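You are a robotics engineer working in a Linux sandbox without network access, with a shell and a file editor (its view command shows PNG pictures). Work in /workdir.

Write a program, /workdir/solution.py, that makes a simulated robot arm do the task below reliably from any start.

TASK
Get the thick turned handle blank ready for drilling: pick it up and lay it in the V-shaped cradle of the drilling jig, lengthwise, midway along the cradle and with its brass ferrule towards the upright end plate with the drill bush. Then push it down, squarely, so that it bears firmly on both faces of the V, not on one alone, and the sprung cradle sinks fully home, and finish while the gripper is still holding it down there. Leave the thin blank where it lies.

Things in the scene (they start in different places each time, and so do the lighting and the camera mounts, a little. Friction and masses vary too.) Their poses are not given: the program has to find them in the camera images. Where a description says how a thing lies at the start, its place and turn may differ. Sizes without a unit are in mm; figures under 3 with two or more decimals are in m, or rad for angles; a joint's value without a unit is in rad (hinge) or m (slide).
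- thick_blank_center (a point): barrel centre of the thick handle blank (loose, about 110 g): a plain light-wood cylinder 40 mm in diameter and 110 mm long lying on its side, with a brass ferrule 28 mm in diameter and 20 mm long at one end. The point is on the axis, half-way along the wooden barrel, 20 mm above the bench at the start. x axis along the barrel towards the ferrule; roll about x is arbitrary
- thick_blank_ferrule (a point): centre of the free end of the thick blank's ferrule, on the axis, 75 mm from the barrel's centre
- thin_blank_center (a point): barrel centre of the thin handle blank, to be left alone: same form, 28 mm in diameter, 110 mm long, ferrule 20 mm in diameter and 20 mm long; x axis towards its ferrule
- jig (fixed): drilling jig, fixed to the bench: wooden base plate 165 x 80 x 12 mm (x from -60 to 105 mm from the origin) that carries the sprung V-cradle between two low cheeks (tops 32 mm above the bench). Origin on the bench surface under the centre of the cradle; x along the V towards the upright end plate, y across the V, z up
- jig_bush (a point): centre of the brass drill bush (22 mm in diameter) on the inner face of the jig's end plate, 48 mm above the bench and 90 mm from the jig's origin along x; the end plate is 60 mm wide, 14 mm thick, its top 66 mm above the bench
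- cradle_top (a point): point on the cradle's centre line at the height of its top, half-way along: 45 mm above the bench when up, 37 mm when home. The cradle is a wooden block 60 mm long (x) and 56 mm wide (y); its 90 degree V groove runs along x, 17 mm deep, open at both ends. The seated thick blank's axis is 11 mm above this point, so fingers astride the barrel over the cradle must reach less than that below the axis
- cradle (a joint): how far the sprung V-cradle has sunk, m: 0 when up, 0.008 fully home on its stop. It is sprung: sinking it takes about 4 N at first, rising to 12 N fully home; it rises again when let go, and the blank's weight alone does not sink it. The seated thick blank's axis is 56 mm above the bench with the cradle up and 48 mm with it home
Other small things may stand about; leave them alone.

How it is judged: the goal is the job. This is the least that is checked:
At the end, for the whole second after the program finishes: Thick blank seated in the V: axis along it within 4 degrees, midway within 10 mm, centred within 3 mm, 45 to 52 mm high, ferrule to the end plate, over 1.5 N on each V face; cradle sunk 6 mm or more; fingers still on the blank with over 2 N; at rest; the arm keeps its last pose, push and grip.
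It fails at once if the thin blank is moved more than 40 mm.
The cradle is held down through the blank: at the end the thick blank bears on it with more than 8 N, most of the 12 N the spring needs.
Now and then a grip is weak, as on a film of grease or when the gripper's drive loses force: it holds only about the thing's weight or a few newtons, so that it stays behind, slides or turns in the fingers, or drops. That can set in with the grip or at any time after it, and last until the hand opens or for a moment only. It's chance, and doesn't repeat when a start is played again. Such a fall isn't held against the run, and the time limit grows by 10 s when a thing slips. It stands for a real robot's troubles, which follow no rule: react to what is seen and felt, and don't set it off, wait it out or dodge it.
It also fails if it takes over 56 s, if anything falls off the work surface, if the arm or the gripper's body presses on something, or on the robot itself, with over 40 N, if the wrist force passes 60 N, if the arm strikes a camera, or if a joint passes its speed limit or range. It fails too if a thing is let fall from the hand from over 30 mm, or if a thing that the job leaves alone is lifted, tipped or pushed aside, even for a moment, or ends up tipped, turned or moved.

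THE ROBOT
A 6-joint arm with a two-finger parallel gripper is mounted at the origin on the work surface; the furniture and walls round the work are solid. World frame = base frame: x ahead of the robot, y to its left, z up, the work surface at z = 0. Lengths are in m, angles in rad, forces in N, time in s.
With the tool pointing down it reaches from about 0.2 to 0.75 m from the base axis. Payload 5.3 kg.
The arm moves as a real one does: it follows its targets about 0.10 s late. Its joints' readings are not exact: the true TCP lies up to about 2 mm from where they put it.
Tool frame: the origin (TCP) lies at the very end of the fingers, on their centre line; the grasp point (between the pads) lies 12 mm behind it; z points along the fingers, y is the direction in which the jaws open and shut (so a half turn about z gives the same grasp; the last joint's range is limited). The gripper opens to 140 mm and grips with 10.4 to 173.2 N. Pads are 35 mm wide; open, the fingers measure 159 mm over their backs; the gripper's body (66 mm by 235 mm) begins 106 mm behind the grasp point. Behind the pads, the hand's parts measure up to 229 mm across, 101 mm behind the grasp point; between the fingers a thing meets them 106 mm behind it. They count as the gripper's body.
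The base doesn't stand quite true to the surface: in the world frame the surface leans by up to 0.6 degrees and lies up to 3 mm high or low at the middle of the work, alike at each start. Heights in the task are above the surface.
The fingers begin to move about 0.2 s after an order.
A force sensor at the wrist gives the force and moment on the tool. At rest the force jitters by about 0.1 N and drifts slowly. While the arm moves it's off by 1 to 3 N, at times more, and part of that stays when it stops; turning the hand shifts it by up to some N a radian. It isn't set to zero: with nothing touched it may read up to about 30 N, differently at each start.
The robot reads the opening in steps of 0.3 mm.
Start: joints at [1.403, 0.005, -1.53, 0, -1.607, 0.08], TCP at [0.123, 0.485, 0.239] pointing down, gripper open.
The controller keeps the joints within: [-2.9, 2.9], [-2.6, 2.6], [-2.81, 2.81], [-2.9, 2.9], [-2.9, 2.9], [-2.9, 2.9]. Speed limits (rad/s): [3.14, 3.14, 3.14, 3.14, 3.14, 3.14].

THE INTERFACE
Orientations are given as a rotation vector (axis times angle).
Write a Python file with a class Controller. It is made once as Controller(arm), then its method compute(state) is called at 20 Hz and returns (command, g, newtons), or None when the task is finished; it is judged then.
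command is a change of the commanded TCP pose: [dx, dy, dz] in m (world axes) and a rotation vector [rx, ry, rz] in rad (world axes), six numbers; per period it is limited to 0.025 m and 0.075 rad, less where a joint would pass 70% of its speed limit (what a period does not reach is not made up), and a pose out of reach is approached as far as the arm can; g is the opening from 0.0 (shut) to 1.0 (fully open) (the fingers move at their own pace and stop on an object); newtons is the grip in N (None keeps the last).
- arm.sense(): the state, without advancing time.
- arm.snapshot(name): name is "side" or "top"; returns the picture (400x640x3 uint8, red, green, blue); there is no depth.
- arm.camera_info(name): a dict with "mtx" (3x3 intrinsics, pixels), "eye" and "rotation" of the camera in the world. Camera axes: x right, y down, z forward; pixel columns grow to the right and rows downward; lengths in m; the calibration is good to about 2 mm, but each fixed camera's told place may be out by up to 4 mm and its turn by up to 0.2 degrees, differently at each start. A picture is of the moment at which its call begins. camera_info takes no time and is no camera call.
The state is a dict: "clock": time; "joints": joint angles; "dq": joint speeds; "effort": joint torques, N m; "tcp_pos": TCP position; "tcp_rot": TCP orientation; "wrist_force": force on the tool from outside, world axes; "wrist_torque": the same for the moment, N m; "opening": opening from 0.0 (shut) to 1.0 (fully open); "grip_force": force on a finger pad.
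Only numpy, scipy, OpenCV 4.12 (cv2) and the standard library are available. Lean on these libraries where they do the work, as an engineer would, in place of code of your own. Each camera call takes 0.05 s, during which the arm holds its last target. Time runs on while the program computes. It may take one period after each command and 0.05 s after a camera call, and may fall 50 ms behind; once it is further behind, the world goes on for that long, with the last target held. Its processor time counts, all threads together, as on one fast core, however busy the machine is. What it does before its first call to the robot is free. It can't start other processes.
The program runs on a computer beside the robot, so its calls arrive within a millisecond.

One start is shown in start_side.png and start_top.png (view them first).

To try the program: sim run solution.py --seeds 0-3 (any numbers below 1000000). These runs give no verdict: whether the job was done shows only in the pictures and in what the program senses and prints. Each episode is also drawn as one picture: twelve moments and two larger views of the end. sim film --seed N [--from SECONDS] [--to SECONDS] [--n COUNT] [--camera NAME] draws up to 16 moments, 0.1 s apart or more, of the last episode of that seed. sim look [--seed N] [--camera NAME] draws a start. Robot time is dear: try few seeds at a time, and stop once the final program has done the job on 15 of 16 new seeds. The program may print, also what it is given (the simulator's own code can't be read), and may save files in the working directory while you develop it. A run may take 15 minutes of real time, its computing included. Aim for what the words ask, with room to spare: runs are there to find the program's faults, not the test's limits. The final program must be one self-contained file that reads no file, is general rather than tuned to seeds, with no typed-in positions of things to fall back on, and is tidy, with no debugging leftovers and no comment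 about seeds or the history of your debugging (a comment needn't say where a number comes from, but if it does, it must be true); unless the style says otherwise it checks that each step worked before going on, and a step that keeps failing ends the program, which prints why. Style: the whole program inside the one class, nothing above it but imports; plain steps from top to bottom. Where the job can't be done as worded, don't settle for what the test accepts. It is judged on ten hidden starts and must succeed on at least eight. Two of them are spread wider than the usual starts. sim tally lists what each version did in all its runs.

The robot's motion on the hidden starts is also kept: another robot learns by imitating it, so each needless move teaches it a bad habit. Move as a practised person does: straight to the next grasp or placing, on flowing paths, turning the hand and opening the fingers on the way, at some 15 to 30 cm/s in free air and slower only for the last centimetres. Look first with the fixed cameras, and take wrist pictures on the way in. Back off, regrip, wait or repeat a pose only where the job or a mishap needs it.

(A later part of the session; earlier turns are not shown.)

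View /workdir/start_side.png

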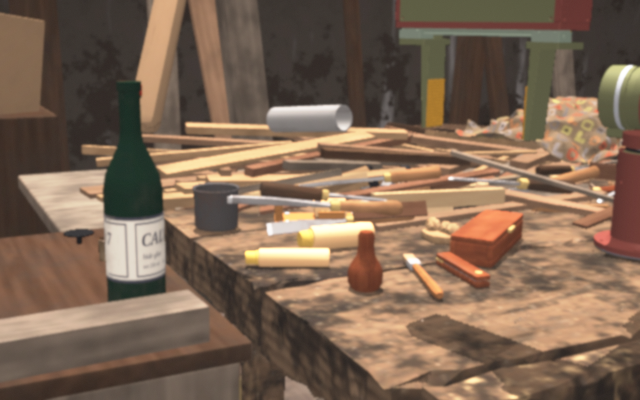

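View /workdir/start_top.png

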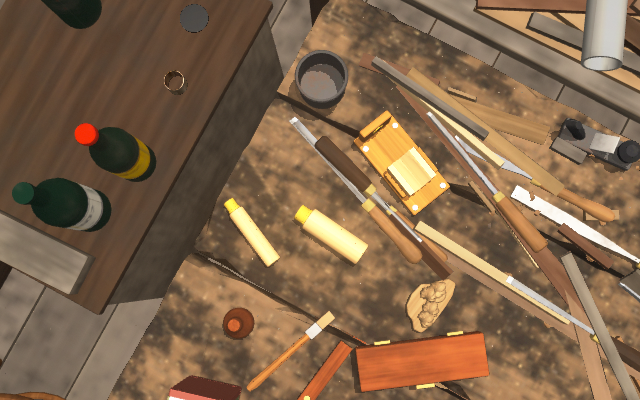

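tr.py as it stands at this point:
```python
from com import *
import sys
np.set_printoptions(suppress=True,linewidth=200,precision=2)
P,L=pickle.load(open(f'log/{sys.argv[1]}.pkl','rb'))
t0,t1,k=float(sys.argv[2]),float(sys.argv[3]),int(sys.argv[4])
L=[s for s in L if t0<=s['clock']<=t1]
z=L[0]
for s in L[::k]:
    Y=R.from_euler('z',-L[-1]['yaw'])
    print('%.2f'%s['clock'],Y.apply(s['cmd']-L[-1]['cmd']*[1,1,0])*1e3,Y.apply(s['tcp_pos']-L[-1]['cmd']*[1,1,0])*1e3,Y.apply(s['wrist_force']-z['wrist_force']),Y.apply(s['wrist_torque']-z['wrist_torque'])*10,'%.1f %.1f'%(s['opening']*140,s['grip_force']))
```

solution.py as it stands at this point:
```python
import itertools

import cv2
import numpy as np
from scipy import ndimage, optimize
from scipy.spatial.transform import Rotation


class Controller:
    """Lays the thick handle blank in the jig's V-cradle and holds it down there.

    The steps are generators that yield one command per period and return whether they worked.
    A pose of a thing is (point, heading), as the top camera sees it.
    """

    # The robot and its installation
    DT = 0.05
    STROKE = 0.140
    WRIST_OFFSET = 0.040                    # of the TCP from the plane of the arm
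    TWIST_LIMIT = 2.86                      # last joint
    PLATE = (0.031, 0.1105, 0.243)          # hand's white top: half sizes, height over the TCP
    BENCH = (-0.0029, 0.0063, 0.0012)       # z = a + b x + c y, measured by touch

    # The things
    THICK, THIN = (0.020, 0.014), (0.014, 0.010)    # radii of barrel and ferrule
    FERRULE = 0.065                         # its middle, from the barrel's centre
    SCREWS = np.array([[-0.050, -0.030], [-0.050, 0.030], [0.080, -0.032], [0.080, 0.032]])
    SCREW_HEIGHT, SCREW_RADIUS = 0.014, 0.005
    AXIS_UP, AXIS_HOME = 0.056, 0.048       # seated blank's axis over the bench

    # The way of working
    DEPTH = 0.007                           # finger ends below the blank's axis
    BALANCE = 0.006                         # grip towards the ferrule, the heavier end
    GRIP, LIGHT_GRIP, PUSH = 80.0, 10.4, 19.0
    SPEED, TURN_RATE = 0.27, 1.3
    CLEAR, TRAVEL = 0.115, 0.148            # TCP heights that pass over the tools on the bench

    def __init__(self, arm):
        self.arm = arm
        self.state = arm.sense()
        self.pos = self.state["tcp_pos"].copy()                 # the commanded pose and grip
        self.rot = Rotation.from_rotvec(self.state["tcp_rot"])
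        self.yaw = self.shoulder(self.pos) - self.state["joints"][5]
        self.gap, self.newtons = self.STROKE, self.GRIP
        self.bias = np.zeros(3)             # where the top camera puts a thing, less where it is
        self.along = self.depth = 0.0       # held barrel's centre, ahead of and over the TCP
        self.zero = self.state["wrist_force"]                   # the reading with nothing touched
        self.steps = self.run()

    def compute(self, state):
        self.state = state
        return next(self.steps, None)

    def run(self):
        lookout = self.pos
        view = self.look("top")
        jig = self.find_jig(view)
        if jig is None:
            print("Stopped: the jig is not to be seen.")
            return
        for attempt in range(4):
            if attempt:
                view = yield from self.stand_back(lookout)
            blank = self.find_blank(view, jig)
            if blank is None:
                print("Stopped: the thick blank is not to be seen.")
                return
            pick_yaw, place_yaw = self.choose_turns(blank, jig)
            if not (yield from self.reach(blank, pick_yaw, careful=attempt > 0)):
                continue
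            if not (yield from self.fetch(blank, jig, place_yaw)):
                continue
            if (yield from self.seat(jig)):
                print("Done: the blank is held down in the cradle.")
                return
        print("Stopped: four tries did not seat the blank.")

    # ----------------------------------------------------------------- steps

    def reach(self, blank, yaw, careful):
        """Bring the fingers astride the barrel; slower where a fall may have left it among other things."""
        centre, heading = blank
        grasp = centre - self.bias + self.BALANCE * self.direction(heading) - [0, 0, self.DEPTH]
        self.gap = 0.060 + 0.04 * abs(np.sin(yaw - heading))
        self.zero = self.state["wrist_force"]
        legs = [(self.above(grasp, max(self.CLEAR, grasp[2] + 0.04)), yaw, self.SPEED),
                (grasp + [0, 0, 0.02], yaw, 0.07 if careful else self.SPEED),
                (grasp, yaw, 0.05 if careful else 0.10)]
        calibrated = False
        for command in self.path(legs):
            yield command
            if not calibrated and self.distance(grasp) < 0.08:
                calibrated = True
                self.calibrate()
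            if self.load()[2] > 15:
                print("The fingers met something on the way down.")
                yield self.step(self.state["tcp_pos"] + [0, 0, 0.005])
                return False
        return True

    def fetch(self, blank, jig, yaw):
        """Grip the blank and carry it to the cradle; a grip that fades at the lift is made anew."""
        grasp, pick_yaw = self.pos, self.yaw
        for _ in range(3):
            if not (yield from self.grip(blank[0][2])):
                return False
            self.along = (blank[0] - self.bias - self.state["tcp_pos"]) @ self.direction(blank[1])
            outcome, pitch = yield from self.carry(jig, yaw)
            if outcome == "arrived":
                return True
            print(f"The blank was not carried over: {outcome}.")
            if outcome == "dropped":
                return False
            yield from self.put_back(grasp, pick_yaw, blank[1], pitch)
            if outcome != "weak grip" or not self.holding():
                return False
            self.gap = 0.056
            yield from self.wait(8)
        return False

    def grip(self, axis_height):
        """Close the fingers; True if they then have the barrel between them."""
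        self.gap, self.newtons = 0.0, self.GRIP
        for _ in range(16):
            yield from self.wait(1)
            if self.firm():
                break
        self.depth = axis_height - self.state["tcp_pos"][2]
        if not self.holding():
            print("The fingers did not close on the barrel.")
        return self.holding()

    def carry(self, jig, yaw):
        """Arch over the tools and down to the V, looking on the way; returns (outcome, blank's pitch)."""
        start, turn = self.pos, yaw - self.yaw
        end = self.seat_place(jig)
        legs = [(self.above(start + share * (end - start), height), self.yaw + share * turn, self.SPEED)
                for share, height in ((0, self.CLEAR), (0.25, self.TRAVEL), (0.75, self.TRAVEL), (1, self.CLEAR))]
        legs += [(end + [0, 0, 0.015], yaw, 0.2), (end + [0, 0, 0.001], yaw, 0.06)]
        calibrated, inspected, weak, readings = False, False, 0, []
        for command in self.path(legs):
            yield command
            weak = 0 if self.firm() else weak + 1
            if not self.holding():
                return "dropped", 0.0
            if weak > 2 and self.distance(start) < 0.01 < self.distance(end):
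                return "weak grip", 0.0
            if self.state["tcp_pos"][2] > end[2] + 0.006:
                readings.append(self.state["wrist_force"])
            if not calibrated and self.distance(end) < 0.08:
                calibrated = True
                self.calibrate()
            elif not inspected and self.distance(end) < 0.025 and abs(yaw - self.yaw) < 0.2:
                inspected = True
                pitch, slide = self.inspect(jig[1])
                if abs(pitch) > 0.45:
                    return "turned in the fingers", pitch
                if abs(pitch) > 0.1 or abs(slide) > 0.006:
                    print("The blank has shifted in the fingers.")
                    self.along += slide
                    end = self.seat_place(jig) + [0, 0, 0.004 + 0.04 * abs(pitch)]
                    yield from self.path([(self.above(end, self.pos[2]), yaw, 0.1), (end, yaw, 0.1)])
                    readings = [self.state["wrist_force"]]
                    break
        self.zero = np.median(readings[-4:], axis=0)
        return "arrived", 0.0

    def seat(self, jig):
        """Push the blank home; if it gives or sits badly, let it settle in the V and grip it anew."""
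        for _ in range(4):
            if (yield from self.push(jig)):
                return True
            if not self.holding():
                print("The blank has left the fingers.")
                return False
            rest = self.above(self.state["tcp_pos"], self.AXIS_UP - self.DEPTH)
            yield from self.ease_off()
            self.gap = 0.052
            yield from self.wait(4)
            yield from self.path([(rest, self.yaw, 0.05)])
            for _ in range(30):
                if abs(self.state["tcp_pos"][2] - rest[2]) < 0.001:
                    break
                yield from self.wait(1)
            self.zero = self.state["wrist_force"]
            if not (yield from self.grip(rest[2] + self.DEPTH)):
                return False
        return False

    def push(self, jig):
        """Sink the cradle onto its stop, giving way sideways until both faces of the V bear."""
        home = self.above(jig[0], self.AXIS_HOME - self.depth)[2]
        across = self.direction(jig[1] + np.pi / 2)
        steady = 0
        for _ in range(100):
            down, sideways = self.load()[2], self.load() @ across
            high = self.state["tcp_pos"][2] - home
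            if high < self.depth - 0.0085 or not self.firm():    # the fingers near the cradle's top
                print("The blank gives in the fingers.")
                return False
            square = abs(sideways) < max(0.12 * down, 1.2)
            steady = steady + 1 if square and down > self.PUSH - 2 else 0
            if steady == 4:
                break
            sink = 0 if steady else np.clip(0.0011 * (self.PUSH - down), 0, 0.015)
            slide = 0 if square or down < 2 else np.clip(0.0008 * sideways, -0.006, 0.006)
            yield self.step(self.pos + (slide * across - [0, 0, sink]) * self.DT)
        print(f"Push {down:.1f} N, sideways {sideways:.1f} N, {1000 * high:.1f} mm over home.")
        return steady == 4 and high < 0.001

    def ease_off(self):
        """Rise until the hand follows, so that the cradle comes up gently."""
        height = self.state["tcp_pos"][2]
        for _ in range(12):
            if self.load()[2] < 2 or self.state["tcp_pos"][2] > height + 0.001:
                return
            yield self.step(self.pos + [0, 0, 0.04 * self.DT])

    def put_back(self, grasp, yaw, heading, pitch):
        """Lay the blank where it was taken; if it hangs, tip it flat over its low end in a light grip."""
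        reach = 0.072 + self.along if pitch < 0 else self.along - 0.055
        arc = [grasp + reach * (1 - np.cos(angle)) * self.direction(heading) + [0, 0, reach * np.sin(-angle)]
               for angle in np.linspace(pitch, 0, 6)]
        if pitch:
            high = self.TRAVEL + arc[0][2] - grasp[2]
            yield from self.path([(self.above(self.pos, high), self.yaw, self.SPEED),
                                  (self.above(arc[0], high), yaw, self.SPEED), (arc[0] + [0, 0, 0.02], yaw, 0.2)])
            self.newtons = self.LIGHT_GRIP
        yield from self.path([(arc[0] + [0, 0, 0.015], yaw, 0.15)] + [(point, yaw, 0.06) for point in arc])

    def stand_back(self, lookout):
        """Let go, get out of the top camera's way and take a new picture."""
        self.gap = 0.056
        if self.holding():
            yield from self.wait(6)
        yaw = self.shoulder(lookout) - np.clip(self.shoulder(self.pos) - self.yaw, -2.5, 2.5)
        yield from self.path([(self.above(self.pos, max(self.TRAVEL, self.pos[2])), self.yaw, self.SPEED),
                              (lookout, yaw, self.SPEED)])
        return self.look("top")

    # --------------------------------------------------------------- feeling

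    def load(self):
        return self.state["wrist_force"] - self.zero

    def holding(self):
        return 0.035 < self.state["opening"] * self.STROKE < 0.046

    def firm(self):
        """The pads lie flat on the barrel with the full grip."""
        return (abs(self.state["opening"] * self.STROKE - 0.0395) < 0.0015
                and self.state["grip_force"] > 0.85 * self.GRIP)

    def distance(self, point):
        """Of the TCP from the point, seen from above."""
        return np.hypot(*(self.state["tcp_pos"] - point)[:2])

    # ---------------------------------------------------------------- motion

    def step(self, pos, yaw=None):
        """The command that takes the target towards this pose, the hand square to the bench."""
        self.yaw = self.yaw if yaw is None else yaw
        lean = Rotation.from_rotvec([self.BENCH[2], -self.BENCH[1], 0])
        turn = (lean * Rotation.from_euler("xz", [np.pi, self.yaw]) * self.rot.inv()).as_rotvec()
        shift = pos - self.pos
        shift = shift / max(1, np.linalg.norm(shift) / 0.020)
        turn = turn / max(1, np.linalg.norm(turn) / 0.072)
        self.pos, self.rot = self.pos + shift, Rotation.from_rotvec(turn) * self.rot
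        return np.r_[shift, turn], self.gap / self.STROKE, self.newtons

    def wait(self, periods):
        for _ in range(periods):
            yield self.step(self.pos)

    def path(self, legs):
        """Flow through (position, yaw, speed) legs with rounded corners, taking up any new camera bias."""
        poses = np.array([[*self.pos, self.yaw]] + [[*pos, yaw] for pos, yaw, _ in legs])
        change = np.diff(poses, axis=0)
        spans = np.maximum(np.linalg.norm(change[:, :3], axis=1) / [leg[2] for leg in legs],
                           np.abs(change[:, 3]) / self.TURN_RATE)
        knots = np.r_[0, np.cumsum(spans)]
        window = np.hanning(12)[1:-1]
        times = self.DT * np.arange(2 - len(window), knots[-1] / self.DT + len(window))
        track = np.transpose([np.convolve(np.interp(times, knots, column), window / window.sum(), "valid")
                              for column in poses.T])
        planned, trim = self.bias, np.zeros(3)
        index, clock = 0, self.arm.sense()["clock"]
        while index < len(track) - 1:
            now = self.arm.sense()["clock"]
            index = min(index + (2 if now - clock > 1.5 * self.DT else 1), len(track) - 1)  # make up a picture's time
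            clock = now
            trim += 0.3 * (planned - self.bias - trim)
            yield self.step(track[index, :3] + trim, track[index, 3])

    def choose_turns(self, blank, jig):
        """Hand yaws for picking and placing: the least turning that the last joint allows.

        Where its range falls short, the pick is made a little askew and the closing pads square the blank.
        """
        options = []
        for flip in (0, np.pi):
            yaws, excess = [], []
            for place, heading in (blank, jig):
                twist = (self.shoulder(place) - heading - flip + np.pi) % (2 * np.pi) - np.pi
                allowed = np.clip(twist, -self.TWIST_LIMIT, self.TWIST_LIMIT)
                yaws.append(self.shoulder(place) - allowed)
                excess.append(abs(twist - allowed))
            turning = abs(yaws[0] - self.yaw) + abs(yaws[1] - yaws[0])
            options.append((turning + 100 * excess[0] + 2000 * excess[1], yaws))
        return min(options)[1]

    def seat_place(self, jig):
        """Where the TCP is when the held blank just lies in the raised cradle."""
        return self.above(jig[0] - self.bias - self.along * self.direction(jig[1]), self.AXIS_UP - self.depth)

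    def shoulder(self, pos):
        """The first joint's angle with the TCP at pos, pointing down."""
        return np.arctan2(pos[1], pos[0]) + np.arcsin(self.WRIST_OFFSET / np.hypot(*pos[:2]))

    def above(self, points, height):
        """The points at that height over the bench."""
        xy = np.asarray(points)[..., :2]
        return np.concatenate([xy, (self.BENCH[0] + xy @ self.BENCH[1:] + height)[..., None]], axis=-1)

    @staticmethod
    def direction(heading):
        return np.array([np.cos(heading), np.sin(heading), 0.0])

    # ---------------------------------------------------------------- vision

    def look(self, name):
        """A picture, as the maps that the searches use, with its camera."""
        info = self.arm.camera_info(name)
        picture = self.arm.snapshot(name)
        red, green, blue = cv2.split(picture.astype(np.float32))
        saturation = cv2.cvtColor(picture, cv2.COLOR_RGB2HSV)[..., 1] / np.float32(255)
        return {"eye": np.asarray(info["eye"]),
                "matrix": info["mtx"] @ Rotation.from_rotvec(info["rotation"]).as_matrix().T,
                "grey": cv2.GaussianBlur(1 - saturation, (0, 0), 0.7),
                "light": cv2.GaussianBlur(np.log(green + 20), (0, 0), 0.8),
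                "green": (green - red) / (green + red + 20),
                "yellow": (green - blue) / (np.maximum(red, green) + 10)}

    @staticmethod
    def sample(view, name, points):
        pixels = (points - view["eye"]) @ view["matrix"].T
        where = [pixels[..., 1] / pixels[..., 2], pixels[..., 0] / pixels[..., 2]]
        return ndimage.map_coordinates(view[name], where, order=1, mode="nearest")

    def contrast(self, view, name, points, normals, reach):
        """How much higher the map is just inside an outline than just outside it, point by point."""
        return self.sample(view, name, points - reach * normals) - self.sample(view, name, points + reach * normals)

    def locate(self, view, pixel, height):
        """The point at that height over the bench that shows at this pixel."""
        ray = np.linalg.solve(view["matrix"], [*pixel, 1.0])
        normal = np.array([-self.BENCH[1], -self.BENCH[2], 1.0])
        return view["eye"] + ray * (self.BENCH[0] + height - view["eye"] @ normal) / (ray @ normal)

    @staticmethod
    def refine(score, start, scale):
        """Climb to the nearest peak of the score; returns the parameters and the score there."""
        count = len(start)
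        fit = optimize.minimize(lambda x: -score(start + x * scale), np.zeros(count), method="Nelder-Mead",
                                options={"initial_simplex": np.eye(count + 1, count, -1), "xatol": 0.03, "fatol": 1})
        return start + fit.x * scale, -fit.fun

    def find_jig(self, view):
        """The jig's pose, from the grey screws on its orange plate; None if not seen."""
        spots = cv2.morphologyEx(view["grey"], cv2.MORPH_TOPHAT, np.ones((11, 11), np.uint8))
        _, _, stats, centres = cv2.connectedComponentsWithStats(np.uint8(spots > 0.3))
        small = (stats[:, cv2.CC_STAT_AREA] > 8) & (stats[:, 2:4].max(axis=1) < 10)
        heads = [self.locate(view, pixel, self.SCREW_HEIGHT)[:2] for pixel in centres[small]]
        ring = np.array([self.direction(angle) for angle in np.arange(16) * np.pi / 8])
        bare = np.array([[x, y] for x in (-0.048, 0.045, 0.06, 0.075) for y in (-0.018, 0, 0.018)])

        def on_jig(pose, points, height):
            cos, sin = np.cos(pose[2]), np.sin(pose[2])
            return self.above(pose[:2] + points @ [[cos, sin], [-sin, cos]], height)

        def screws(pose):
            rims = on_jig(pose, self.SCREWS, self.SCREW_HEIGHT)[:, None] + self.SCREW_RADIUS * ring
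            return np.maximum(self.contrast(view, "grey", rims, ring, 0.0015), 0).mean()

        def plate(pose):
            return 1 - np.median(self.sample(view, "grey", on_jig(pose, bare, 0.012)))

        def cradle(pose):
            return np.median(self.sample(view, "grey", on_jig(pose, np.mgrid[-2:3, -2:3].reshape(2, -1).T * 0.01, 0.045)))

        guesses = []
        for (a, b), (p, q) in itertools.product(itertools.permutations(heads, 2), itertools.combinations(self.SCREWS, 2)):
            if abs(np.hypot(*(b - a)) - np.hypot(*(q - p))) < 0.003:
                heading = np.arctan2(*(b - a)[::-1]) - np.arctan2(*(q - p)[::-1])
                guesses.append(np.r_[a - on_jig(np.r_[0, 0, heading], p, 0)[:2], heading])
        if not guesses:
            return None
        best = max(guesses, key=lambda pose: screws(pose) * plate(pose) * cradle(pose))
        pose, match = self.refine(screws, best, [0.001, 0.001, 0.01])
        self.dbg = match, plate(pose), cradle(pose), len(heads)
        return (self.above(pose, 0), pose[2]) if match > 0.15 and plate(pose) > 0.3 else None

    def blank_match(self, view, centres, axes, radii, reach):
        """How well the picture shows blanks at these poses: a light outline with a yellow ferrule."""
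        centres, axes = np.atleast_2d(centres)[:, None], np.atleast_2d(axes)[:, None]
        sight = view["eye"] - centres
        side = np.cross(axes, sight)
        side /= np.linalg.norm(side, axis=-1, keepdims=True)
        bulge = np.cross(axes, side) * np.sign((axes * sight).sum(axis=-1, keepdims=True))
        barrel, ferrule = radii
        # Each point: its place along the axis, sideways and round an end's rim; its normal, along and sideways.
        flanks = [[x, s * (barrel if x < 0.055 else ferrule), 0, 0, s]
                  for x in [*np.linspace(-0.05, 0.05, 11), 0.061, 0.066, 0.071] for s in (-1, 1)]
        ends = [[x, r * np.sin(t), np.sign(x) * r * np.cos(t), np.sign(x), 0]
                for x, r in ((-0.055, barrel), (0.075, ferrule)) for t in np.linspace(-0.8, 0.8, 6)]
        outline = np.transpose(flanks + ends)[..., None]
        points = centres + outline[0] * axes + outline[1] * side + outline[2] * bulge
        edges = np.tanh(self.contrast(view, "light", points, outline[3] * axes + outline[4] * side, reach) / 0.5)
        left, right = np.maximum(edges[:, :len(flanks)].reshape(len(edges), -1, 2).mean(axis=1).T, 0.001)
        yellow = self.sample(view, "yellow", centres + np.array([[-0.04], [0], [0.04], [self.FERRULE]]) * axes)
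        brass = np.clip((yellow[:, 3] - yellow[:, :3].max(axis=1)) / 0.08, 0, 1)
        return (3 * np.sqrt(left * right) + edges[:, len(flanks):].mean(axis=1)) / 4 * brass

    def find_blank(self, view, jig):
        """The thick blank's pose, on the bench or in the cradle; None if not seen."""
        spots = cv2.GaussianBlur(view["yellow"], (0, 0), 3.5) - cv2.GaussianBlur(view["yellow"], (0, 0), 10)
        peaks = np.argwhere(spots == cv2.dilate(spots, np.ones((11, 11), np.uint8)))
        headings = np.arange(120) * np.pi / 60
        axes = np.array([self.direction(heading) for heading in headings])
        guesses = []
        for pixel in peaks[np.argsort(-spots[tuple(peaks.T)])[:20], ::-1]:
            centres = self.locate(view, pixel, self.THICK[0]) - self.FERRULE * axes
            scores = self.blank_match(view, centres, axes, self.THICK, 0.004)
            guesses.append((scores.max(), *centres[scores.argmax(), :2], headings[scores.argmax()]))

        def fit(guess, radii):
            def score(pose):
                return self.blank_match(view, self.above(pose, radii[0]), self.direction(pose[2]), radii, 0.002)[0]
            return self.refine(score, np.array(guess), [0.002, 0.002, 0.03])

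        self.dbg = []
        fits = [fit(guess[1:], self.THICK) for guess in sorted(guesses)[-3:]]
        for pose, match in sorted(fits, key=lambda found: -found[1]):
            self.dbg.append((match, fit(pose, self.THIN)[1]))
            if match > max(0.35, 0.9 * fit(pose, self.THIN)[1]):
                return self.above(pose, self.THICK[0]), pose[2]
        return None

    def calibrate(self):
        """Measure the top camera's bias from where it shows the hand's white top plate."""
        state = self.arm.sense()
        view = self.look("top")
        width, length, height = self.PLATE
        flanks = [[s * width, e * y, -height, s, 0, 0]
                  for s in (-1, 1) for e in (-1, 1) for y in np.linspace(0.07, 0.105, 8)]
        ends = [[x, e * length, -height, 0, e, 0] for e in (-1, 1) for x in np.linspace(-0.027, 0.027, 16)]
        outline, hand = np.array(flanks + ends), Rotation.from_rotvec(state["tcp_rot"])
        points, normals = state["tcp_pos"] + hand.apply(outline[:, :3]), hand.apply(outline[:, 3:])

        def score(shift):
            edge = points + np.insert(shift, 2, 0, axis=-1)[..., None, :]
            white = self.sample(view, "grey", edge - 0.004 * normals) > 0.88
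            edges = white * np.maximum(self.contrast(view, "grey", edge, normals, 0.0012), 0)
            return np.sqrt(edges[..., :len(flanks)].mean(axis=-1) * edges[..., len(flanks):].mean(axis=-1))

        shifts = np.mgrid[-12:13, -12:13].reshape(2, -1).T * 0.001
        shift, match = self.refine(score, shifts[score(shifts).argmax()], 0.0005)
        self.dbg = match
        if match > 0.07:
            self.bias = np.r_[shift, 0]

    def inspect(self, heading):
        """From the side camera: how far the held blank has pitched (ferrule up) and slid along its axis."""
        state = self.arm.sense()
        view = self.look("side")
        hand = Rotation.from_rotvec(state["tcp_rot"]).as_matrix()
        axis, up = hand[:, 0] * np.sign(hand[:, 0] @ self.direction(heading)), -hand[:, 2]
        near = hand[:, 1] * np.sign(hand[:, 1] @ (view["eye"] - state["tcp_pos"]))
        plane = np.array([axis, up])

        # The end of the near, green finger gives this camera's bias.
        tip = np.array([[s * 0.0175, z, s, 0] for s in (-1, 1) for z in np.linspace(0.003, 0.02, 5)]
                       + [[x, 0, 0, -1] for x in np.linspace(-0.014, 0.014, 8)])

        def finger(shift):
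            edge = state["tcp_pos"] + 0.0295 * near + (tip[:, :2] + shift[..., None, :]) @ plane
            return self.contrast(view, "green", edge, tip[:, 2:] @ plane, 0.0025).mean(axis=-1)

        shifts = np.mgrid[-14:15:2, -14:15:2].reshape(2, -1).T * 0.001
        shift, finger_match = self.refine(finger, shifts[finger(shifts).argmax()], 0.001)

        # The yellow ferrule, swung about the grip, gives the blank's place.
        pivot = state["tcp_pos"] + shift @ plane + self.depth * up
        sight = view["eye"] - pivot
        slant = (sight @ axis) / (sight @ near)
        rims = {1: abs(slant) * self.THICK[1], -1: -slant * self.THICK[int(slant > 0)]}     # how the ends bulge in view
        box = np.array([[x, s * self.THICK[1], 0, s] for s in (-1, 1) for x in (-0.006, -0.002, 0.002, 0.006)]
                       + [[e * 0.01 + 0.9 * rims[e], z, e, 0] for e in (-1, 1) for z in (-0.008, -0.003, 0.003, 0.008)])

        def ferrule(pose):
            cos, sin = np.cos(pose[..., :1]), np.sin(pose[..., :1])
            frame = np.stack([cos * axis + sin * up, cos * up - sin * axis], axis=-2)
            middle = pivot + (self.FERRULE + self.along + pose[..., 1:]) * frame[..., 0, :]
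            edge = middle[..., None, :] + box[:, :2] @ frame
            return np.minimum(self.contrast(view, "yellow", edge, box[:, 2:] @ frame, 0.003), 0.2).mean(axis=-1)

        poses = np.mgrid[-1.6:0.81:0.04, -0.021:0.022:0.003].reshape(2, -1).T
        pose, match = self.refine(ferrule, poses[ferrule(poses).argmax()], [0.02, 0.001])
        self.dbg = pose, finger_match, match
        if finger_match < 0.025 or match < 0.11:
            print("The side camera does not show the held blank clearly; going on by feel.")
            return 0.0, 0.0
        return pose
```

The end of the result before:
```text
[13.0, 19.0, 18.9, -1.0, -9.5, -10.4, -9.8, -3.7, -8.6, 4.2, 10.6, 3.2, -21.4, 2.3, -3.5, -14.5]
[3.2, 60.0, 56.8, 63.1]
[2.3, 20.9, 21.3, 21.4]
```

```bash
cd /workdir; python3 - <<'E'
s=open('solution.py').read()
def sub(a,b,new):
    global s
    i=s.index(a);j=s.index(b,i);s=s[:i]+new+s[j:]
sub("    def run(self):","    def grip(self",'''    def run(self):
        lookout = self.pos
        view = self.look("top")
        jig = self.find_jig(view)
        if jig is None:
            print("Stopped: the jig is not to be seen.")
            return
        blank = self.find_blank(view, jig)
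        offset = self.BALANCE
        for attempt in range(4):
            if attempt:
                blank = yield from self.look_again(lookout, jig)
            if blank is None:
                print("Stopped: the thick blank is not to be seen.")
                return
            pick_yaw, place_yaw = self.choose_turns(blank, jig)
            if not (yield from self.reach(blank, pick_yaw, offset, careful=attempt > 0)):
                offset = -0.025 if offset > 0 else 0.025        # there may be room further along the barrel
                continue
            if not (yield from self.fetch(blank, jig, place_yaw)):
                continue
            if (yield from self.seat(jig)):
                print("Done: the blank is held down in the cradle.")
                return
        print("Stopped: four tries did not seat the blank.")

    # ----------------------------------------------------------------- steps

    def reach(self, blank, yaw, offset, careful):
        """Bring the fingers astride the barrel; by feel where a fall may have left it among other things."""
        centre, heading = blank
        grasp = centre - self.bias + offset * self.direction(heading) - [0, 0, self.DEPTH]
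        self.gap = 0.060 + 0.04 * abs(np.sin(yaw - heading))
        if careful:
            legs = [(self.above(grasp, self.TRAVEL), yaw, self.SPEED), (self.above(grasp, self.CLEAR), yaw, 0.15),
                    (grasp, yaw, 0.04)]
        else:
            legs = [(self.above(grasp, self.CLEAR), yaw, self.SPEED), (grasp + [0, 0, 0.02], yaw, self.SPEED),
                    (grasp, yaw, 0.1)]
        self.zero = self.state["wrist_force"]
        calibrated = False
        for command in self.path(legs):
            yield command
            if not calibrated and self.distance(grasp) < 0.08:
                calibrated = True
                self.calibrate()
            if self.load()[2] > 12:
                yield from self.recoil()
                if self.state["tcp_pos"][2] > centre[2]:
                    print("The fingers met something on the way down.")
                    return False
                break
        return True

    def fetch(self, blank, jig, yaw):
        """Grip the blank and carry it to the cradle; a grip that fades at the lift is made anew."""
        grasp, pick_yaw = self.pos, self.yaw
        for _ in range(3):
            if not (yield from self.grip(blank[0][2])):
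                return False
            self.along = (blank[0] - self.bias - self.state["tcp_pos"]) @ self.direction(blank[1])
            if np.linalg.norm(self.seat_place(jig) - self.pos) < 0.004 and abs(yaw - self.yaw) < 0.03:
                return True                                     # it fell into its place
            outcome, pitch = yield from self.carry(jig, yaw)
            if outcome == "arrived":
                return True
            print(f"The blank was not carried over: {outcome}.")
            if outcome == "dropped":
                return False
            laid = yield from self.put_back(grasp, pick_yaw, blank[1], pitch)
            if not laid or outcome != "weak grip":
                return False
            self.gap = 0.056
            yield from self.wait(6)
            yield from self.settle(grasp)
        return False

''')
s=s.replace('''        self.gap, self.newtons = 0.0, self.GRIP
''','''        self.zero = self.state["wrist_force"]
        self.gap, self.newtons = 0.0, self.GRIP
''')
s=s.replace('''            weak = 0 if self.firm() else weak + 1
''','''            weak = weak + 1 if self.state["grip_force"] < 0.85 * self.GRIP else 0
''')
s=s.replace("elif not inspected and self.distance(end) < 0.025 and abs(yaw - self.yaw) < 0.2:","elif (not inspected and self.distance(end) < 0.025 and abs(yaw - self.yaw) < 0.2\n                  and self.state[\"tcp_pos\"][2] > 0.1):")
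sub("            yield from self.path([(rest, self.yaw, 0.05)])","            if not (yield from self.grip(rest","            yield from self.settle(rest)\n")
sub("    def put_back","    # --------------------------------------------------------------- feeling",'''    def put_back(self, grasp, yaw, heading, pitch):
        """Lay the blank where it was taken, in a light grip; if it hangs, tip it flat over its low end."""
        arm = self.along + (0.075 if pitch < 0 else -0.055)
        arc = [grasp + arm * (1 - np.cos(angle)) * self.direction(heading)
               + [0, 0, -arm * np.sin(angle) - self.THICK[0] * (1 - np.cos(angle))] for angle in np.linspace(pitch, 0, 6)]
        legs = [(arc[0] + [0, 0, 0.02], yaw, 0.15)] + [(point, yaw, 0.04) for point in arc]
        if pitch:
            high = self.TRAVEL + arc[0][2] - grasp[2]
            legs[:0] = [(self.above(self.pos, high), self.yaw, self.SPEED), (self.above(arc[0], high), yaw, self.SPEED)]
        for command in self.path(legs):
            yield command
            if self.distance(arc[0]) < 0.01 and self.pos[2] < arc[0][2] + 0.02:
                self.newtons = self.LIGHT_GRIP
            if not self.holding() or self.load()[2] > 25:
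                yield from self.recoil()
                return False
        return True

    def look_again(self, lookout, jig):
        """Let go, get out of the top camera's way and find the blank once it lies still."""
        self.gap = 0.056
        if self.holding():
            yield from self.wait(6)
        yaw = self.shoulder(lookout) - np.clip(self.shoulder(self.pos) - self.yaw, -2.5, 2.5)
        yield from self.path([(self.above(self.pos, max(self.TRAVEL, self.pos[2])), self.yaw, self.SPEED),
                              (lookout, yaw, self.SPEED)])
        blank = None
        for _ in range(8):
            before, blank = blank, self.find_blank(self.look("top"), jig)
            if before and blank and np.linalg.norm(blank[0] - before[0]) < 0.001:
                break
            yield from self.wait(2)
        return blank

''')
s=s.replace('''    def path(self, legs):''','''    def recoil(self):
        """Take the target, which runs ahead of the hand, back to just over it."""
        pos = self.state["tcp_pos"] + [0, 0, 0.002]
        for _ in range(3):
            yield self.step(pos)

    def settle(self, pos):
        """A short move, and the time that the joints need to creep to its height."""
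        yield from self.path([(pos, self.yaw, 0.05)])
        for _ in range(30):
            if abs(self.state["tcp_pos"][2] - pos[2]) < 0.001:
                return
            yield from self.wait(1)

    def path(self, legs):''')
s=s.replace('''                return self.above(pose, self.THICK[0]), pose[2]
        return None
''','''                return self.resting_place(view, self.above(pose, self.THICK[0]), pose[2], jig)
        return None

    def resting_place(self, view, centre, heading, jig):
        """A blank seen over the jig lies higher along the line of sight: in the V, or on the plate."""
        def raised(height):
            point = centre + (view["eye"] - centre) * (height - self.THICK[0]) / (view["eye"] - centre)[2]
            return point, Rotation.from_euler("z", -jig[1]).apply(point - jig[0])

        point, (x, y, _) = raised(self.AXIS_UP)
        if abs(x) < 0.035 and abs(y) < 0.004 and abs(np.sin(heading - jig[1])) < 0.1:
            return point, jig[1] + np.pi * (np.cos(heading - jig[1]) < 0)
        point, (x, y, _) = raised(0.012 + self.THICK[0])
        return (point if -0.06 < x < 0.105 and abs(y) < 0.05 else centre), heading
''')
open('solution.py','w').write(s)
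E
mk(){ (cat solution.py wrap.txt; sed "s/COND/$2/" drop.txt) > $1; }
mk d1.py "s.pos[2]>0.02"; mk d2.py "s.pos[2]<0.085 and st['tcp_pos'][1]<0.21"; mk d3.py "s.pos[1]<0.27"
cat > weak.txt <<'E'

_B2=Controller
class Controller(_B2):
    fired=0
    def compute(s,st):
        r=super().compute(st)
        if r is None: return r
        if s.gap==0 and s.fired==0 and st['grip_force']>50: s.fired=1
        if s.fired==1 and s.gap>0: s.fired=2
        return (r[0],r[1],min(r[2],20)) if s.fired==1 else r
E
cat solution.py wrap.txt weak.txt > d4.py
cat > tilt.txt <<'E'

_B2=Controller
class Controller(_B2):
    tilt=0.; up=True
    def compute(s,st):
        r=super().compute(st)
        if r is None: return r
        if s.up and s.gap==0 and st['tcp_pos'][2]>.05: s.up=False
        d=np.clip((TILT if s.up else 0)-s.tilt,-.04,.04)
        a=Rotation.from_rotvec(s.direction(s.yaw+np.pi/2)*(s.tilt+d))*s.rot
        old=getattr(s,'real',Rotation.from_rotvec(st['tcp_rot'])); t=(a*old.inv()).as_rotvec(); t/=max(1,np.linalg.norm(t)/.074)
        s.real=Rotation.from_rotvec(t)*old; s.tilt+=d
        return np.r_[r[0][:3],t],r[1],r[2]
E
(cat solution.py wrap.txt; sed s/TILT/-0.25/ tilt.txt) > d5.py; (cat solution.py wrap.txt; sed s/TILT/-0.55/ tilt.txt) > d6.py
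for a in "d1.py 10" "d2.py 11" "d3.py 13" "d4.py 4" "d5.py 6" "d6.py 4"; do set -- $a; echo == $1; sim run $1 --seeds $2 | grep -v -e drawn -e '^1 run' -e ' cal '; done
```

```text
== d1.py
seed 10: ran (15.04 s, 0.29 s of it while the program computed)
  peaks (forces smoothed over 0.04 s; joint_speed as a share of its limit): {'wrist_N': 16.02, 'joint_speed': 0.51}
  printed:
    log/3581507.pkl
      t 0.00 blank (array([0.388 , 0.3816, 0.02  ]), 5.88) jig [0.543 0.17  0.001] 0.64
    The blank was not carried over: weak grip.
      t 5.25 blank (array([0.3838, 0.3787, 0.02  ]), 5.88) jig [0.543 0.17  0.001] 0.64
      t 5.50 blank (array([0.3838, 0.3787, 0.02  ]), 5.88) jig [0.543 0.17  0.001] 0.64
      t 11.89 z 0.123 insp -1.2 deg -1.0 mm 0.05 0.16
    Push 18.4 N, sideways -0.1 N, 0.1 mm over home.
      push 12.59-13.69 along 1.0 lat -0.8 depth 6.5
    Done: the blank is held down in the cradle.
== d2.py
seed 11: ran (29.03 s, 0.68 s of it while the program computed)
  peaks (forces smoothed over 0.04 s; joint_speed as a share of its limit): {'wrist_N': 46.19, 'joint_speed': 0.26}
  printed:
    log/3478666.pkl
      t 0.00 blank (array([0.414 , 0.2772, 0.02  ]), 0.57) jig [0.528 0.187 0.001] 0.76
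      t 4.07 z 0.128 insp -1.7 deg -1.0 mm 0.04 0.19
    The blank was not carried over: dropped.
      t 7.27 blank (array([0.5343, 0.1808, 0.0327]), 0.81) jig [0.528 0.187 0.001] 0.76
      t 7.50 blank (array([0.5343, 0.1808, 0.0327]), 0.81) jig [0.528 0.187 0.001] 0.76
    The fingers met something on the way down.
      t 15.00 blank (array([0.5343, 0.1807, 0.0327]), 0.81) jig [0.528 0.187 0.001] 0.76
      t 15.25 blank (array([0.5343, 0.1807, 0.0327]), 0.81) jig [0.528 0.187 0.001] 0.76
    The fingers met something on the way down.
      t 22.69 blank (array([0.5331, 0.1796, 0.0327]), 0.82) jig [0.528 0.187 0.001] 0.76
      t 22.94 blank (array([0.5331, 0.1796, 0.0327]), 0.82) jig [0.528 0.187 0.001] 0.76
    The fingers met something on the way down.
    Stopped: four tries did not seat the blank.
== d3.py
seed 13: ran (23.74 s, 0.69 s of it while the program computed)
  peaks (forces smoothed over 0.04 s; joint_speed as a share of its limit): {'wrist_N': 29.92, 'joint_speed': 0.19}
  printed:
    log/3696057.pkl
      t 0.00 blank (array([0.391 , 0.3421, 0.02  ]), 0.93) jig [0.541 0.166 0.001] 0.87
    The blank was not carried over: dropped.
      t 6.36 blank (array([0.5025, 0.1959, 0.0205]), 0.77) jig [0.541 0.166 0.001] 0.87
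      t 6.62 blank (array([0.5025, 0.1959, 0.0205]), 0.77) jig [0.541 0.166 0.001] 0.87
    The fingers met something on the way down.
      t 12.52 blank (array([0.5025, 0.1958, 0.0205]), 0.77) jig [0.541 0.166 0.001] 0.87
      t 12.77 blank (array([0.5025, 0.1959, 0.0205]), 0.77) jig [0.541 0.166 0.001] 0.87
    The fingers met something on the way down.
      t 18.76 blank (array([0.5025, 0.1959, 0.0205]), 0.77) jig [0.541 0.166 0.001] 0.87
      t 19.00 blank (array([0.5025, 0.1959, 0.0205]), 0.77) jig [0.541 0.166 0.001] 0.87
    The fingers met something on the way down.
    Stopped: four tries did not seat the blank.
== d4.py
seed 4: ran (10.9 s, 0.1 s of it while the program computed)
  peaks (forces smoothed over 0.04 s; joint_speed as a share of its limit): {'wrist_N': 22.0, 'joint_speed': 0.16}
  printed:
    log/3720650.pkl
      t 0.00 blank (array([0.4136, 0.3753, 0.0202]), 0.67) jig [0.537 0.177 0.001] 0.62
    The blank was not carried over: weak grip.
      t 6.40 z 0.122 insp -2.1 deg 0.3 mm 0.07 0.19
    Push 24.2 N, sideways 2.7 N, 0.1 mm over home.
      push 7.05-9.55 along 0.6 lat 0.0 depth 6.8
    Done: the blank is held down in the cradle.
== d5.py
seed 6: ran (11.81 s, 0.11 s of it while the program computed)
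  peaks (forces smoothed over 0.04 s; joint_speed as a share of its limit): {'wrist_N': 29.14, 'joint_speed': 0.39}
  printed:
    log/3543733.pkl
      t 0.00 blank (array([0.4187, 0.3301, 0.0201]), 0.91) jig [0.552 0.164 0.001] 0.65
      t 4.21 z 0.124 insp -14.3 deg 2.8 mm 0.07 0.19
    The blank has shifted in the fingers.
    Push 21.0 N, sideways 2.1 N, 5.9 mm over home.
      push 5.21-7.01 along 0.9 lat 0.8 depth 6.2
    Push 27.9 N, sideways 2.2 N, -0.5 mm over home.
      push 9.01-10.46 along 4.8 lat 0.7 depth 6.1
    Done: the blank is held down in the cradle.
== d6.py
seed 4: ran (19.58 s, 0.28 s of it while the program computed)
  peaks (forces smoothed over 0.04 s; joint_speed as a share of its limit): {'wrist_N': 26.84, 'joint_speed': 0.44}
  printed:
    log/3720650.pkl
      t 0.00 blank (array([0.4136, 0.3753, 0.0202]), 0.67) jig [0.537 0.177 0.001] 0.62
      t 4.20 z 0.128 insp -33.6 deg 2.2 mm 0.07 0.18
    The blank was not carried over: turned in the fingers.
      t 8.90 blank (array([0.4082, 0.3691, 0.0201]), 0.66) jig [0.537 0.177 0.001] 0.62
      t 9.14 blank (array([0.4083, 0.3691, 0.0201]), 0.66) jig [0.537 0.177 0.001] 0.62
      t 15.53 z 0.127 insp -1.5 deg -0.4 mm 0.07 0.18
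    Push 29.4 N, sideways 3.5 N, 0.0 mm over home.
      push 16.23-18.23 along 0.6 lat 0.1 depth 6.5
    Done: the blank is held down in the cradle.
```

```bash
cd /workdir; python3 tr.py 3720650 15.9 18.3 2; python3 - <<'E'
s=open('solution.py').read()
s=s.replace('''abs(y) < 0.004 and abs(np.sin(heading - jig[1])) < 0.1:
            return point, jig[1]''','''abs(y) < 0.01 and abs(np.sin(heading - jig[1])) < 0.15:
            return point - y * self.direction(jig[1] + np.pi / 2), jig[1]''')
s=s.replace("(grasp, yaw, 0.04)]","(grasp, yaw, 0.035)]")
s=s.replace('''            yield from self.settle(rest)
''','''            yield from self.path([(rest + [0, 0, 0.014], self.yaw, 0.06), (rest, self.yaw, 0.05)])
''').replace('''            yield from self.wait(6)
            yield from self.settle(grasp)
''','''            yield from self.wait(8)
''')
i=s.index("    def settle");j=s.index("    def path(");s=s[:i]+s[j:]
s=s.replace("            yield from self.wait(4)\n","            yield from self.wait(2)\n")
s=s.replace("np.clip(0.0008 * sideways, -0.006, 0.006)","np.clip(0.0012 * sideways, -0.007, 0.007)").replace("max(0.12 * down","max(0.14 * down")
open('solution.py','w').write(s)
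E
mk(){ (cat solution.py wrap.txt; sed "s/COND/$2/" drop.txt) > $1; }
mk d2.py "s.pos[2]<0.085 and st['tcp_pos'][1]<0.21";(cat solution.py wrap.txt; sed s/TILT/-0.25/ tilt.txt) > d5.py;mk d3.py "s.pos[2]>0.11"
for a in "d2.py 11" "d3.py 5" "d5.py 6"; do set -- $a; echo == $1; sim run $1 --seeds $2 | grep -v -e drawn -e '^1 run' -e ' cal '; done;  python3 tr.py 3543733 6.6 11 2
```

```text
15.93 [-0.01 -3.39 54.1 ] [ 0.59 -3.29 65.4 ] [0. 0. 0.] [0. 0. 0.] 39.2 80.0
16.03 [-0.   -3.38 51.88] [ 0.48 -3.26 57.88] [-1.62  0.06  0.37] [-0.13  0.24  0.07] 39.2 80.0
16.13 [-0.   -3.38 51.28] [ 0.45 -3.25 54.07] [-0.66  0.23  0.74] [0.   0.25 0.02] 39.2 80.0
16.23 [-0.   -3.38 50.49] [ 0.45 -3.25 52.55] [-1.36  0.72  1.27] [-0.06  0.27 -0.11] 39.2 80.0
16.33 [-0.   -3.38 48.99] [ 0.52 -3.27 51.89] [-0.91  0.09  1.47] [-0.08  0.31  0.01] 39.2 80.0
16.43 [-0.   -3.38 47.49] [ 0.48 -3.25 50.47] [-0.99  0.79  3.14] [1.85 0.06 0.25] 39.2 80.0
16.53 [ 0.   -3.2  46.09] [ 0.49 -3.24 49.25] [-1.53  1.5   6.38] [4.05 2.26 0.4 ] 39.2 80.0
16.63 [ 0.   -3.15 44.77] [ 0.49 -3.25 47.84] [-1.22  1.03  7.78] [3.72 2.75 0.34] 39.2 80.0
16.73 [ 0.   -3.   43.62] [ 0.5  -3.25 46.46] [-1.65  1.79  8.87] [3.66 3.13 0.42] 39.2 80.0
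16.83 [ 0.   -2.84 42.62] [ 0.51 -3.26 45.35] [-2.34  1.85 10.46] [3.6  3.92 0.48] 39.2 80.0
16.93 [ 0.   -2.66 41.73] [ 0.53 -3.26 44.42] [-2.17  1.58 11.46] [3.7  4.62 0.41] 39.2 80.0
17.03 [ 0.   -2.51 40.94] [ 0.53 -3.27 43.61] [-2.02  1.42 12.22] [3.78 5.   0.47] 39.2 80.0
17.13 [ 0.   -2.33 40.21] [ 0.53 -3.27 42.89] [-2.93  1.78 12.77] [3.81 5.46 0.44] 39.2 80.0
17.23 [ 0.   -2.13 39.79] [ 0.56 -3.28 42.33] [-3.71  2.09 17.66] [4.93 8.63 0.41] 39.2 80.0
17.33 [ 0.   -1.89 39.79] [ 0.58 -3.29 42.3 ] [-4.77  2.77 21.18] [ 6.22 11.13  0.51] 39.2 80.0
17.43 [ 0.   -1.62 39.79] [ 0.58 -3.29 42.28] [-5.04  2.89 22.29] [ 6.56 11.65  0.47] 39.2 80.0
17.53 [ 0.   -1.36 39.79] [ 0.58 -3.29 42.28] [-4.87  2.97 23.54] [ 6.77 11.7   0.52] 39.2 80.0
17.63 [ 0.   -1.1  39.79] [ 0.58 -3.29 42.27] [-4.9   2.81 24.41] [ 6.89 11.79  0.48] 39.2 80.0
17.73 [ 0.   -0.83 39.79] [ 0.59 -3.29 42.26] [-4.74  2.9  25.53] [ 6.96 11.74  0.42] 39.2 80.0
17.83 [ 0.   -0.56 39.79] [ 0.58 -3.29 42.24] [-4.94  2.98 26.55] [ 7.08 11.71  0.47] 39.2 80.0
17.93 [ 0.   -0.28 39.79] [ 0.59 -3.3  42.24] [-4.84  3.16 27.44] [ 7.   11.66  1.  ] 39.2 80.0
18.03 [ 0.    0.   39.79] [ 0.59 -3.3  42.23] [-4.79  3.22 28.43] [ 7.08 11.75  1.31] 39.2 80.0
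18.13 [ 0.    0.   39.79] [ 0.59 -3.3  42.22] [-4.85  3.09 29.45] [ 7.06 11.66  1.62] 39.2 80.0
18.23 [ 0.    0.   39.79] [ 0.59 -3.3  42.21] [-4.72  3.11 29.56] [ 6.93 11.79  1.62] 39.2 80.0
== d2.py
seed 11: ran (14.92 s, 0.33 s of it while the program computed)
  peaks (forces smoothed over 0.04 s; joint_speed as a share of its limit): {'wrist_N': 28.42, 'joint_speed': 0.26}
  printed:
    log/3478666.pkl
      t 0.00 blank (array([0.414 , 0.2772, 0.02  ]), 0.57) jig [0.528 0.187 0.001] 0.76
      t 4.06 z 0.128 insp -0.6 deg -1.2 mm 0.04 0.19
    The blank was not carried over: dropped.
      t 7.26 blank (array([0.5279, 0.1868, 0.0567]), 0.76) jig [0.528 0.187 0.001] 0.76
      t 7.51 blank (array([0.5278, 0.1868, 0.0567]), 0.76) jig [0.528 0.187 0.001] 0.76
    Push 27.6 N, sideways 0.4 N, -0.3 mm over home.
      push 12.47-13.57 along 0.2 lat 0.5 depth 6.5
    Done: the blank is held down in the cradle.
== d3.py
seed 5: ran (22.97 s, 0.67 s of it while the program computed)
  peaks (forces smoothed over 0.04 s; joint_speed as a share of its limit): {'wrist_N': 25.69, 'joint_speed': 0.18}
  printed:
    log/3457063.pkl
      t 0.00 blank (array([0.3905, 0.3776, 0.02  ]), 1.31) jig [0.536 0.184 0.001] 0.68
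    The blank was not carried over: dropped.
      t 5.42 blank (array([0.4646, 0.2956, 0.0204]), 1.11) jig [0.536 0.184 0.001] 0.68
      t 5.66 blank (array([0.4646, 0.2956, 0.0204]), 1.11) jig [0.536 0.184 0.001] 0.68
    The fingers met something on the way down.
      t 11.10 blank (array([0.4646, 0.2956, 0.0204]), 1.11) jig [0.536 0.184 0.001] 0.68
      t 11.34 blank (array([0.4646, 0.2956, 0.0204]), 1.11) jig [0.536 0.184 0.001] 0.68
    The fingers met something on the way down.
      t 16.73 blank (array([0.4646, 0.2957, 0.0204]), 1.11) jig [0.536 0.184 0.001] 0.68
      t 16.98 blank (array([0.4646, 0.2956, 0.0204]), 1.11) jig [0.536 0.184 0.001] 0.68
    The fingers met something on the way down.
    Stopped: four tries did not seat the blank.
== d5.py
seed 6: ran (14.01 s, 0.11 s of it while the program computed)
  peaks (forces smoothed over 0.04 s; joint_speed as a share of its limit): {'wrist_N': 18.94, 'joint_speed': 0.39}
  printed:
    log/3543733.pkl
      t 0.00 blank (array([0.4187, 0.3301, 0.0201]), 0.91) jig [0.552 0.164 0.001] 0.65
      t 4.21 z 0.124 insp -14.3 deg 2.8 mm 0.07 0.19
    The blank has shifted in the fingers.
    Push 18.9 N, sideways 2.6 N, 6.0 mm over home.
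      push 5.21-6.91 along 0.7 lat 0.8 depth 6.2
    The blank gives in the fingers.
      push 8.46-8.66 along 1.8 lat 0.9 depth 4.1
    The blank gives in the fingers.
      push 10.11-10.31 along 2.5 lat 0.8 depth 4.7
    Push 18.8 N, sideways -0.4 N, -0.2 mm over home.
      push 11.71-12.66 along 4.0 lat 0.9 depth 5.2
    Done: the blank is held down in the cradle.
6.61 [-2.46  3.54 45.99] [-1.86 -0.05 49.24] [0. 0. 0.] [0. 0. 0.] 39.2 80.0
6.71 [-2.46  3.54 45.62] [-1.81 -0.04 48.77] [-1.19  1.41  5.34] [3.11 2.4  0.23] 39.2 80.0
6.81 [-2.46  3.54 45.62] [-1.74 -0.06 48.64] [-1.59  1.84  7.26] [4.91 3.66 0.22] 39.2 80.0
6.91 [-2.46  3.54 47.62] [-1.72 -0.06 48.62] [-2.1   2.08  7.37] [5.3  4.12 0.31] 39.2 80.0
7.01 [-2.46  3.54 51.62] [-1.72 -0.06 48.61] [-2.1   2.2   7.49] [5.28 4.16 0.28] 39.2 80.0
7.11 [-2.46  3.54 55.62] [-1.71 -0.06 48.62] [-1.97  2.18  7.5 ] [5.38 4.16 0.29] 39.2 80.0
7.21 [-2.46  3.54 59.62] [-1.86 -0.   49.35] [ 4.99 -0.4  -0.79] [ -0.59 -13.68   0.02] 39.2 80.0
7.31 [-2.46  3.54 59.62] [-1.93  0.02 51.38] [ 6.95  0.1  -1.02] [ -0.63 -17.82  -0.02] 39.2 80.0
7.41 [-2.37  3.09 60.07] [-2.33  0.11 52.22] [ 5.76 -1.53 -2.14] [ -3.96 -15.19  -0.52] 39.2 80.0
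7.51 [-2.15  2.03 60.6 ] [-3.77  0.55 52.19] [ -1.25  -0.18 -11.9 ] [-0.5   4.52 -0.24] 45.2 0.0
7.61 [-1.9   0.81 59.84] [-5.71  1.11 52.67] [ -0.9   -0.39 -10.54] [-0.95  3.91 -0.38] 51.2 0.0
7.71 [-1.74  0.08 56.94] [-4.51  0.75 54.49] [ 0.58  0.04 -9.25] [-1.17  3.02 -0.46] 51.9 0.0
7.81 [-1.72 -0.06 53.23] [-3.73  0.52 55.16] [  0.15  -0.42 -10.02] [-1.1   3.14 -0.4 ] 51.9 0.0
7.91 [-1.72 -0.06 50.77] [-3.71  0.51 55.17] [-0.15 -0.4  -9.64] [-1.17  3.54 -0.35] 51.9 0.0
8.01 [-1.72 -0.06 49.89] [-1.02 -0.28 55.18] [  0.16  -0.84 -10.46] [-1.38  3.02 -0.42] 51.9 0.0
8.11 [-1.72 -0.06 49.78] [ 0.89 -0.84 55.09] [ 0.31 -0.54 -9.1 ] [-1.44  2.8  -0.37] 51.9 0.0
8.21 [-1.72 -0.06 49.78] [ 0.5  -0.72 54.09] [-0.14 -0.57 -9.88] [-1.15  3.34 -0.27] 51.9 0.0
8.31 [-1.72 -0.06 49.78] [-0.09 -0.55 53.31] [ -0.08  -0.73 -10.15] [-1.15  3.34 -0.25] 51.9 0.0
8.41 [-1.72 -0.06 49.78] [-0.47 -0.43 52.82] [  0.14  -0.16 -10.15] [-1.17  3.35 -0.34] 45.6 0.0
8.51 [-1.72  0.21 48.28] [-0.58 -0.3  52.68] [ 1.2   2.07 -7.17] [ 5.14  0.96 -0.5 ] 39.2 80.0
8.61 [-1.72  0.59 46.78] [-0.64 -0.2  51.6 ] [ 0.05  2.44 -6.25] [ 5.81  3.18 -0.54] 39.2 80.0
8.71 [-1.72  0.59 50.78] [-0.71  0.07 49.57] [ 0.64 -1.88 -5.88] [-5.3   2.62 -1.05] 39.5 34.2
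8.81 [-1.72  0.59 54.78] [-0.81  0.02 49.34] [ 0.44  0.46 -6.6 ] [ 0.8   2.64 -1.09] 39.5 33.0
8.91 [-1.72  0.59 56.78] [-1.66  0.17 49.44] [ 1.61 -4.05 -8.4 ] [-10.49  -1.14  -0.77] 39.5 33.0
9.01 [-1.68  0.57 57.02] [-4.17  0.86 50.75] [  0.38  -0.24 -10.42] [-1.28  3.64 -0.33] 39.5 33.0
9.11 [-1.49  0.47 58.17] [-4.12  1.09 51.9 ] [  0.19  -0.19 -11.64] [-1.17  2.84 -0.22] 39.5 33.0
9.21 [-1.15  0.28 59.47] [-3.31  0.91 53.57] [ -0.53  -1.14 -10.71] [-1.15  3.18 -0.36] 49.7 0.0
9.31 [-0.84  0.11 58.97] [-2.26  0.6  56.33] [ 0.68 -1.23 -9.39] [-1.3   3.18 -0.24] 51.9 0.0
9.41 [-0.7   0.03 55.96] [-1.19  0.28 58.13] [ 0.84 -1.15 -9.64] [-1.35  2.72 -0.31] 51.9 0.0
9.51 [-0.68  0.02 52.43] [-1.18  0.28 58.13] [ -0.26  -0.84 -10.61] [-1.22  3.42 -0.29] 51.9 0.0
9.61 [-0.68  0.02 50.4 ] [-0.43  0.06 58.15] [-0.72 -0.74 -9.54] [-1.04  4.1  -0.37] 51.9 0.0
9.71 [-0.68  0.02 49.82] [ 1.88 -0.61 57.33] [  0.41  -0.06 -10.09] [-1.28  2.93 -0.29] 51.9 0.0
9.81 [-0.68  0.02 49.78] [ 1.68 -0.55 55.76] [ 0.19 -0.68 -9.74] [-1.28  3.36 -0.24] 51.9 0.0
9.91 [-0.68  0.02 49.78] [ 1.25 -0.43 54.76] [ 0.31 -0.08 -9.19] [-1.17  3.14 -0.42] 51.9 0.0
10.01 [-0.68  0.02 49.78] [ 0.65 -0.25 53.29] [  0.18  -0.15 -10.14] [-1.04  3.3  -0.27] 51.9 0.0
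10.11 [-0.68  0.23 49.03] [ 0.18 -0.05 52.09] [ 1.77  2.79 -7.28] [ 5.34 -0.09 -0.66] 39.2 80.0
10.21 [-0.68  0.53 47.53] [ 0.1  -0.04 51.36] [ 0.18  1.81 -5.78] [ 5.01  2.21 -0.78] 39.2 80.0
10.31 [-0.68  0.67 48.78] [ 0.01 -0.01 49.63] [ 0.45  1.66 -5.55] [ 5.03  2.22 -1.12] 39.5 33.6
10.41 [-0.68  0.67 48.78] [-0.19 -0.01 48.52] [-0.08 -0.27 -6.1 ] [-0.98  2.75 -1.09] 39.2 80.0
10.51 [-0.65  0.63 49.54] [-0.2 -0.  48.5] [ 0.6  -0.25 -6.48] [-1.41  1.77 -0.95] 39.2 80.0
10.61 [-0.53  0.52 52.  ] [-0.25  0.02 48.45] [ -0.55  -0.53 -10.21] [-1.19  3.64 -0.43] 45.2 0.0
10.71 [-0.34  0.33 56.07] [-0.39  0.06 48.45] [  1.14  -1.65 -10.22] [-1.43  1.93 -0.45] 51.2 0.0
10.81 [-0.14  0.13 59.12] [-3.02  0.83 49.37] [ -0.77  -0.55 -11.34] [-1.02  3.86 -0.45] 51.9 0.0
10.91 [-0.02  0.02 58.67] [-2.75  0.75 52.5 ] [-0.4  -0.59 -9.18] [-1.2   3.16 -0.44] 51.9 0.0
```

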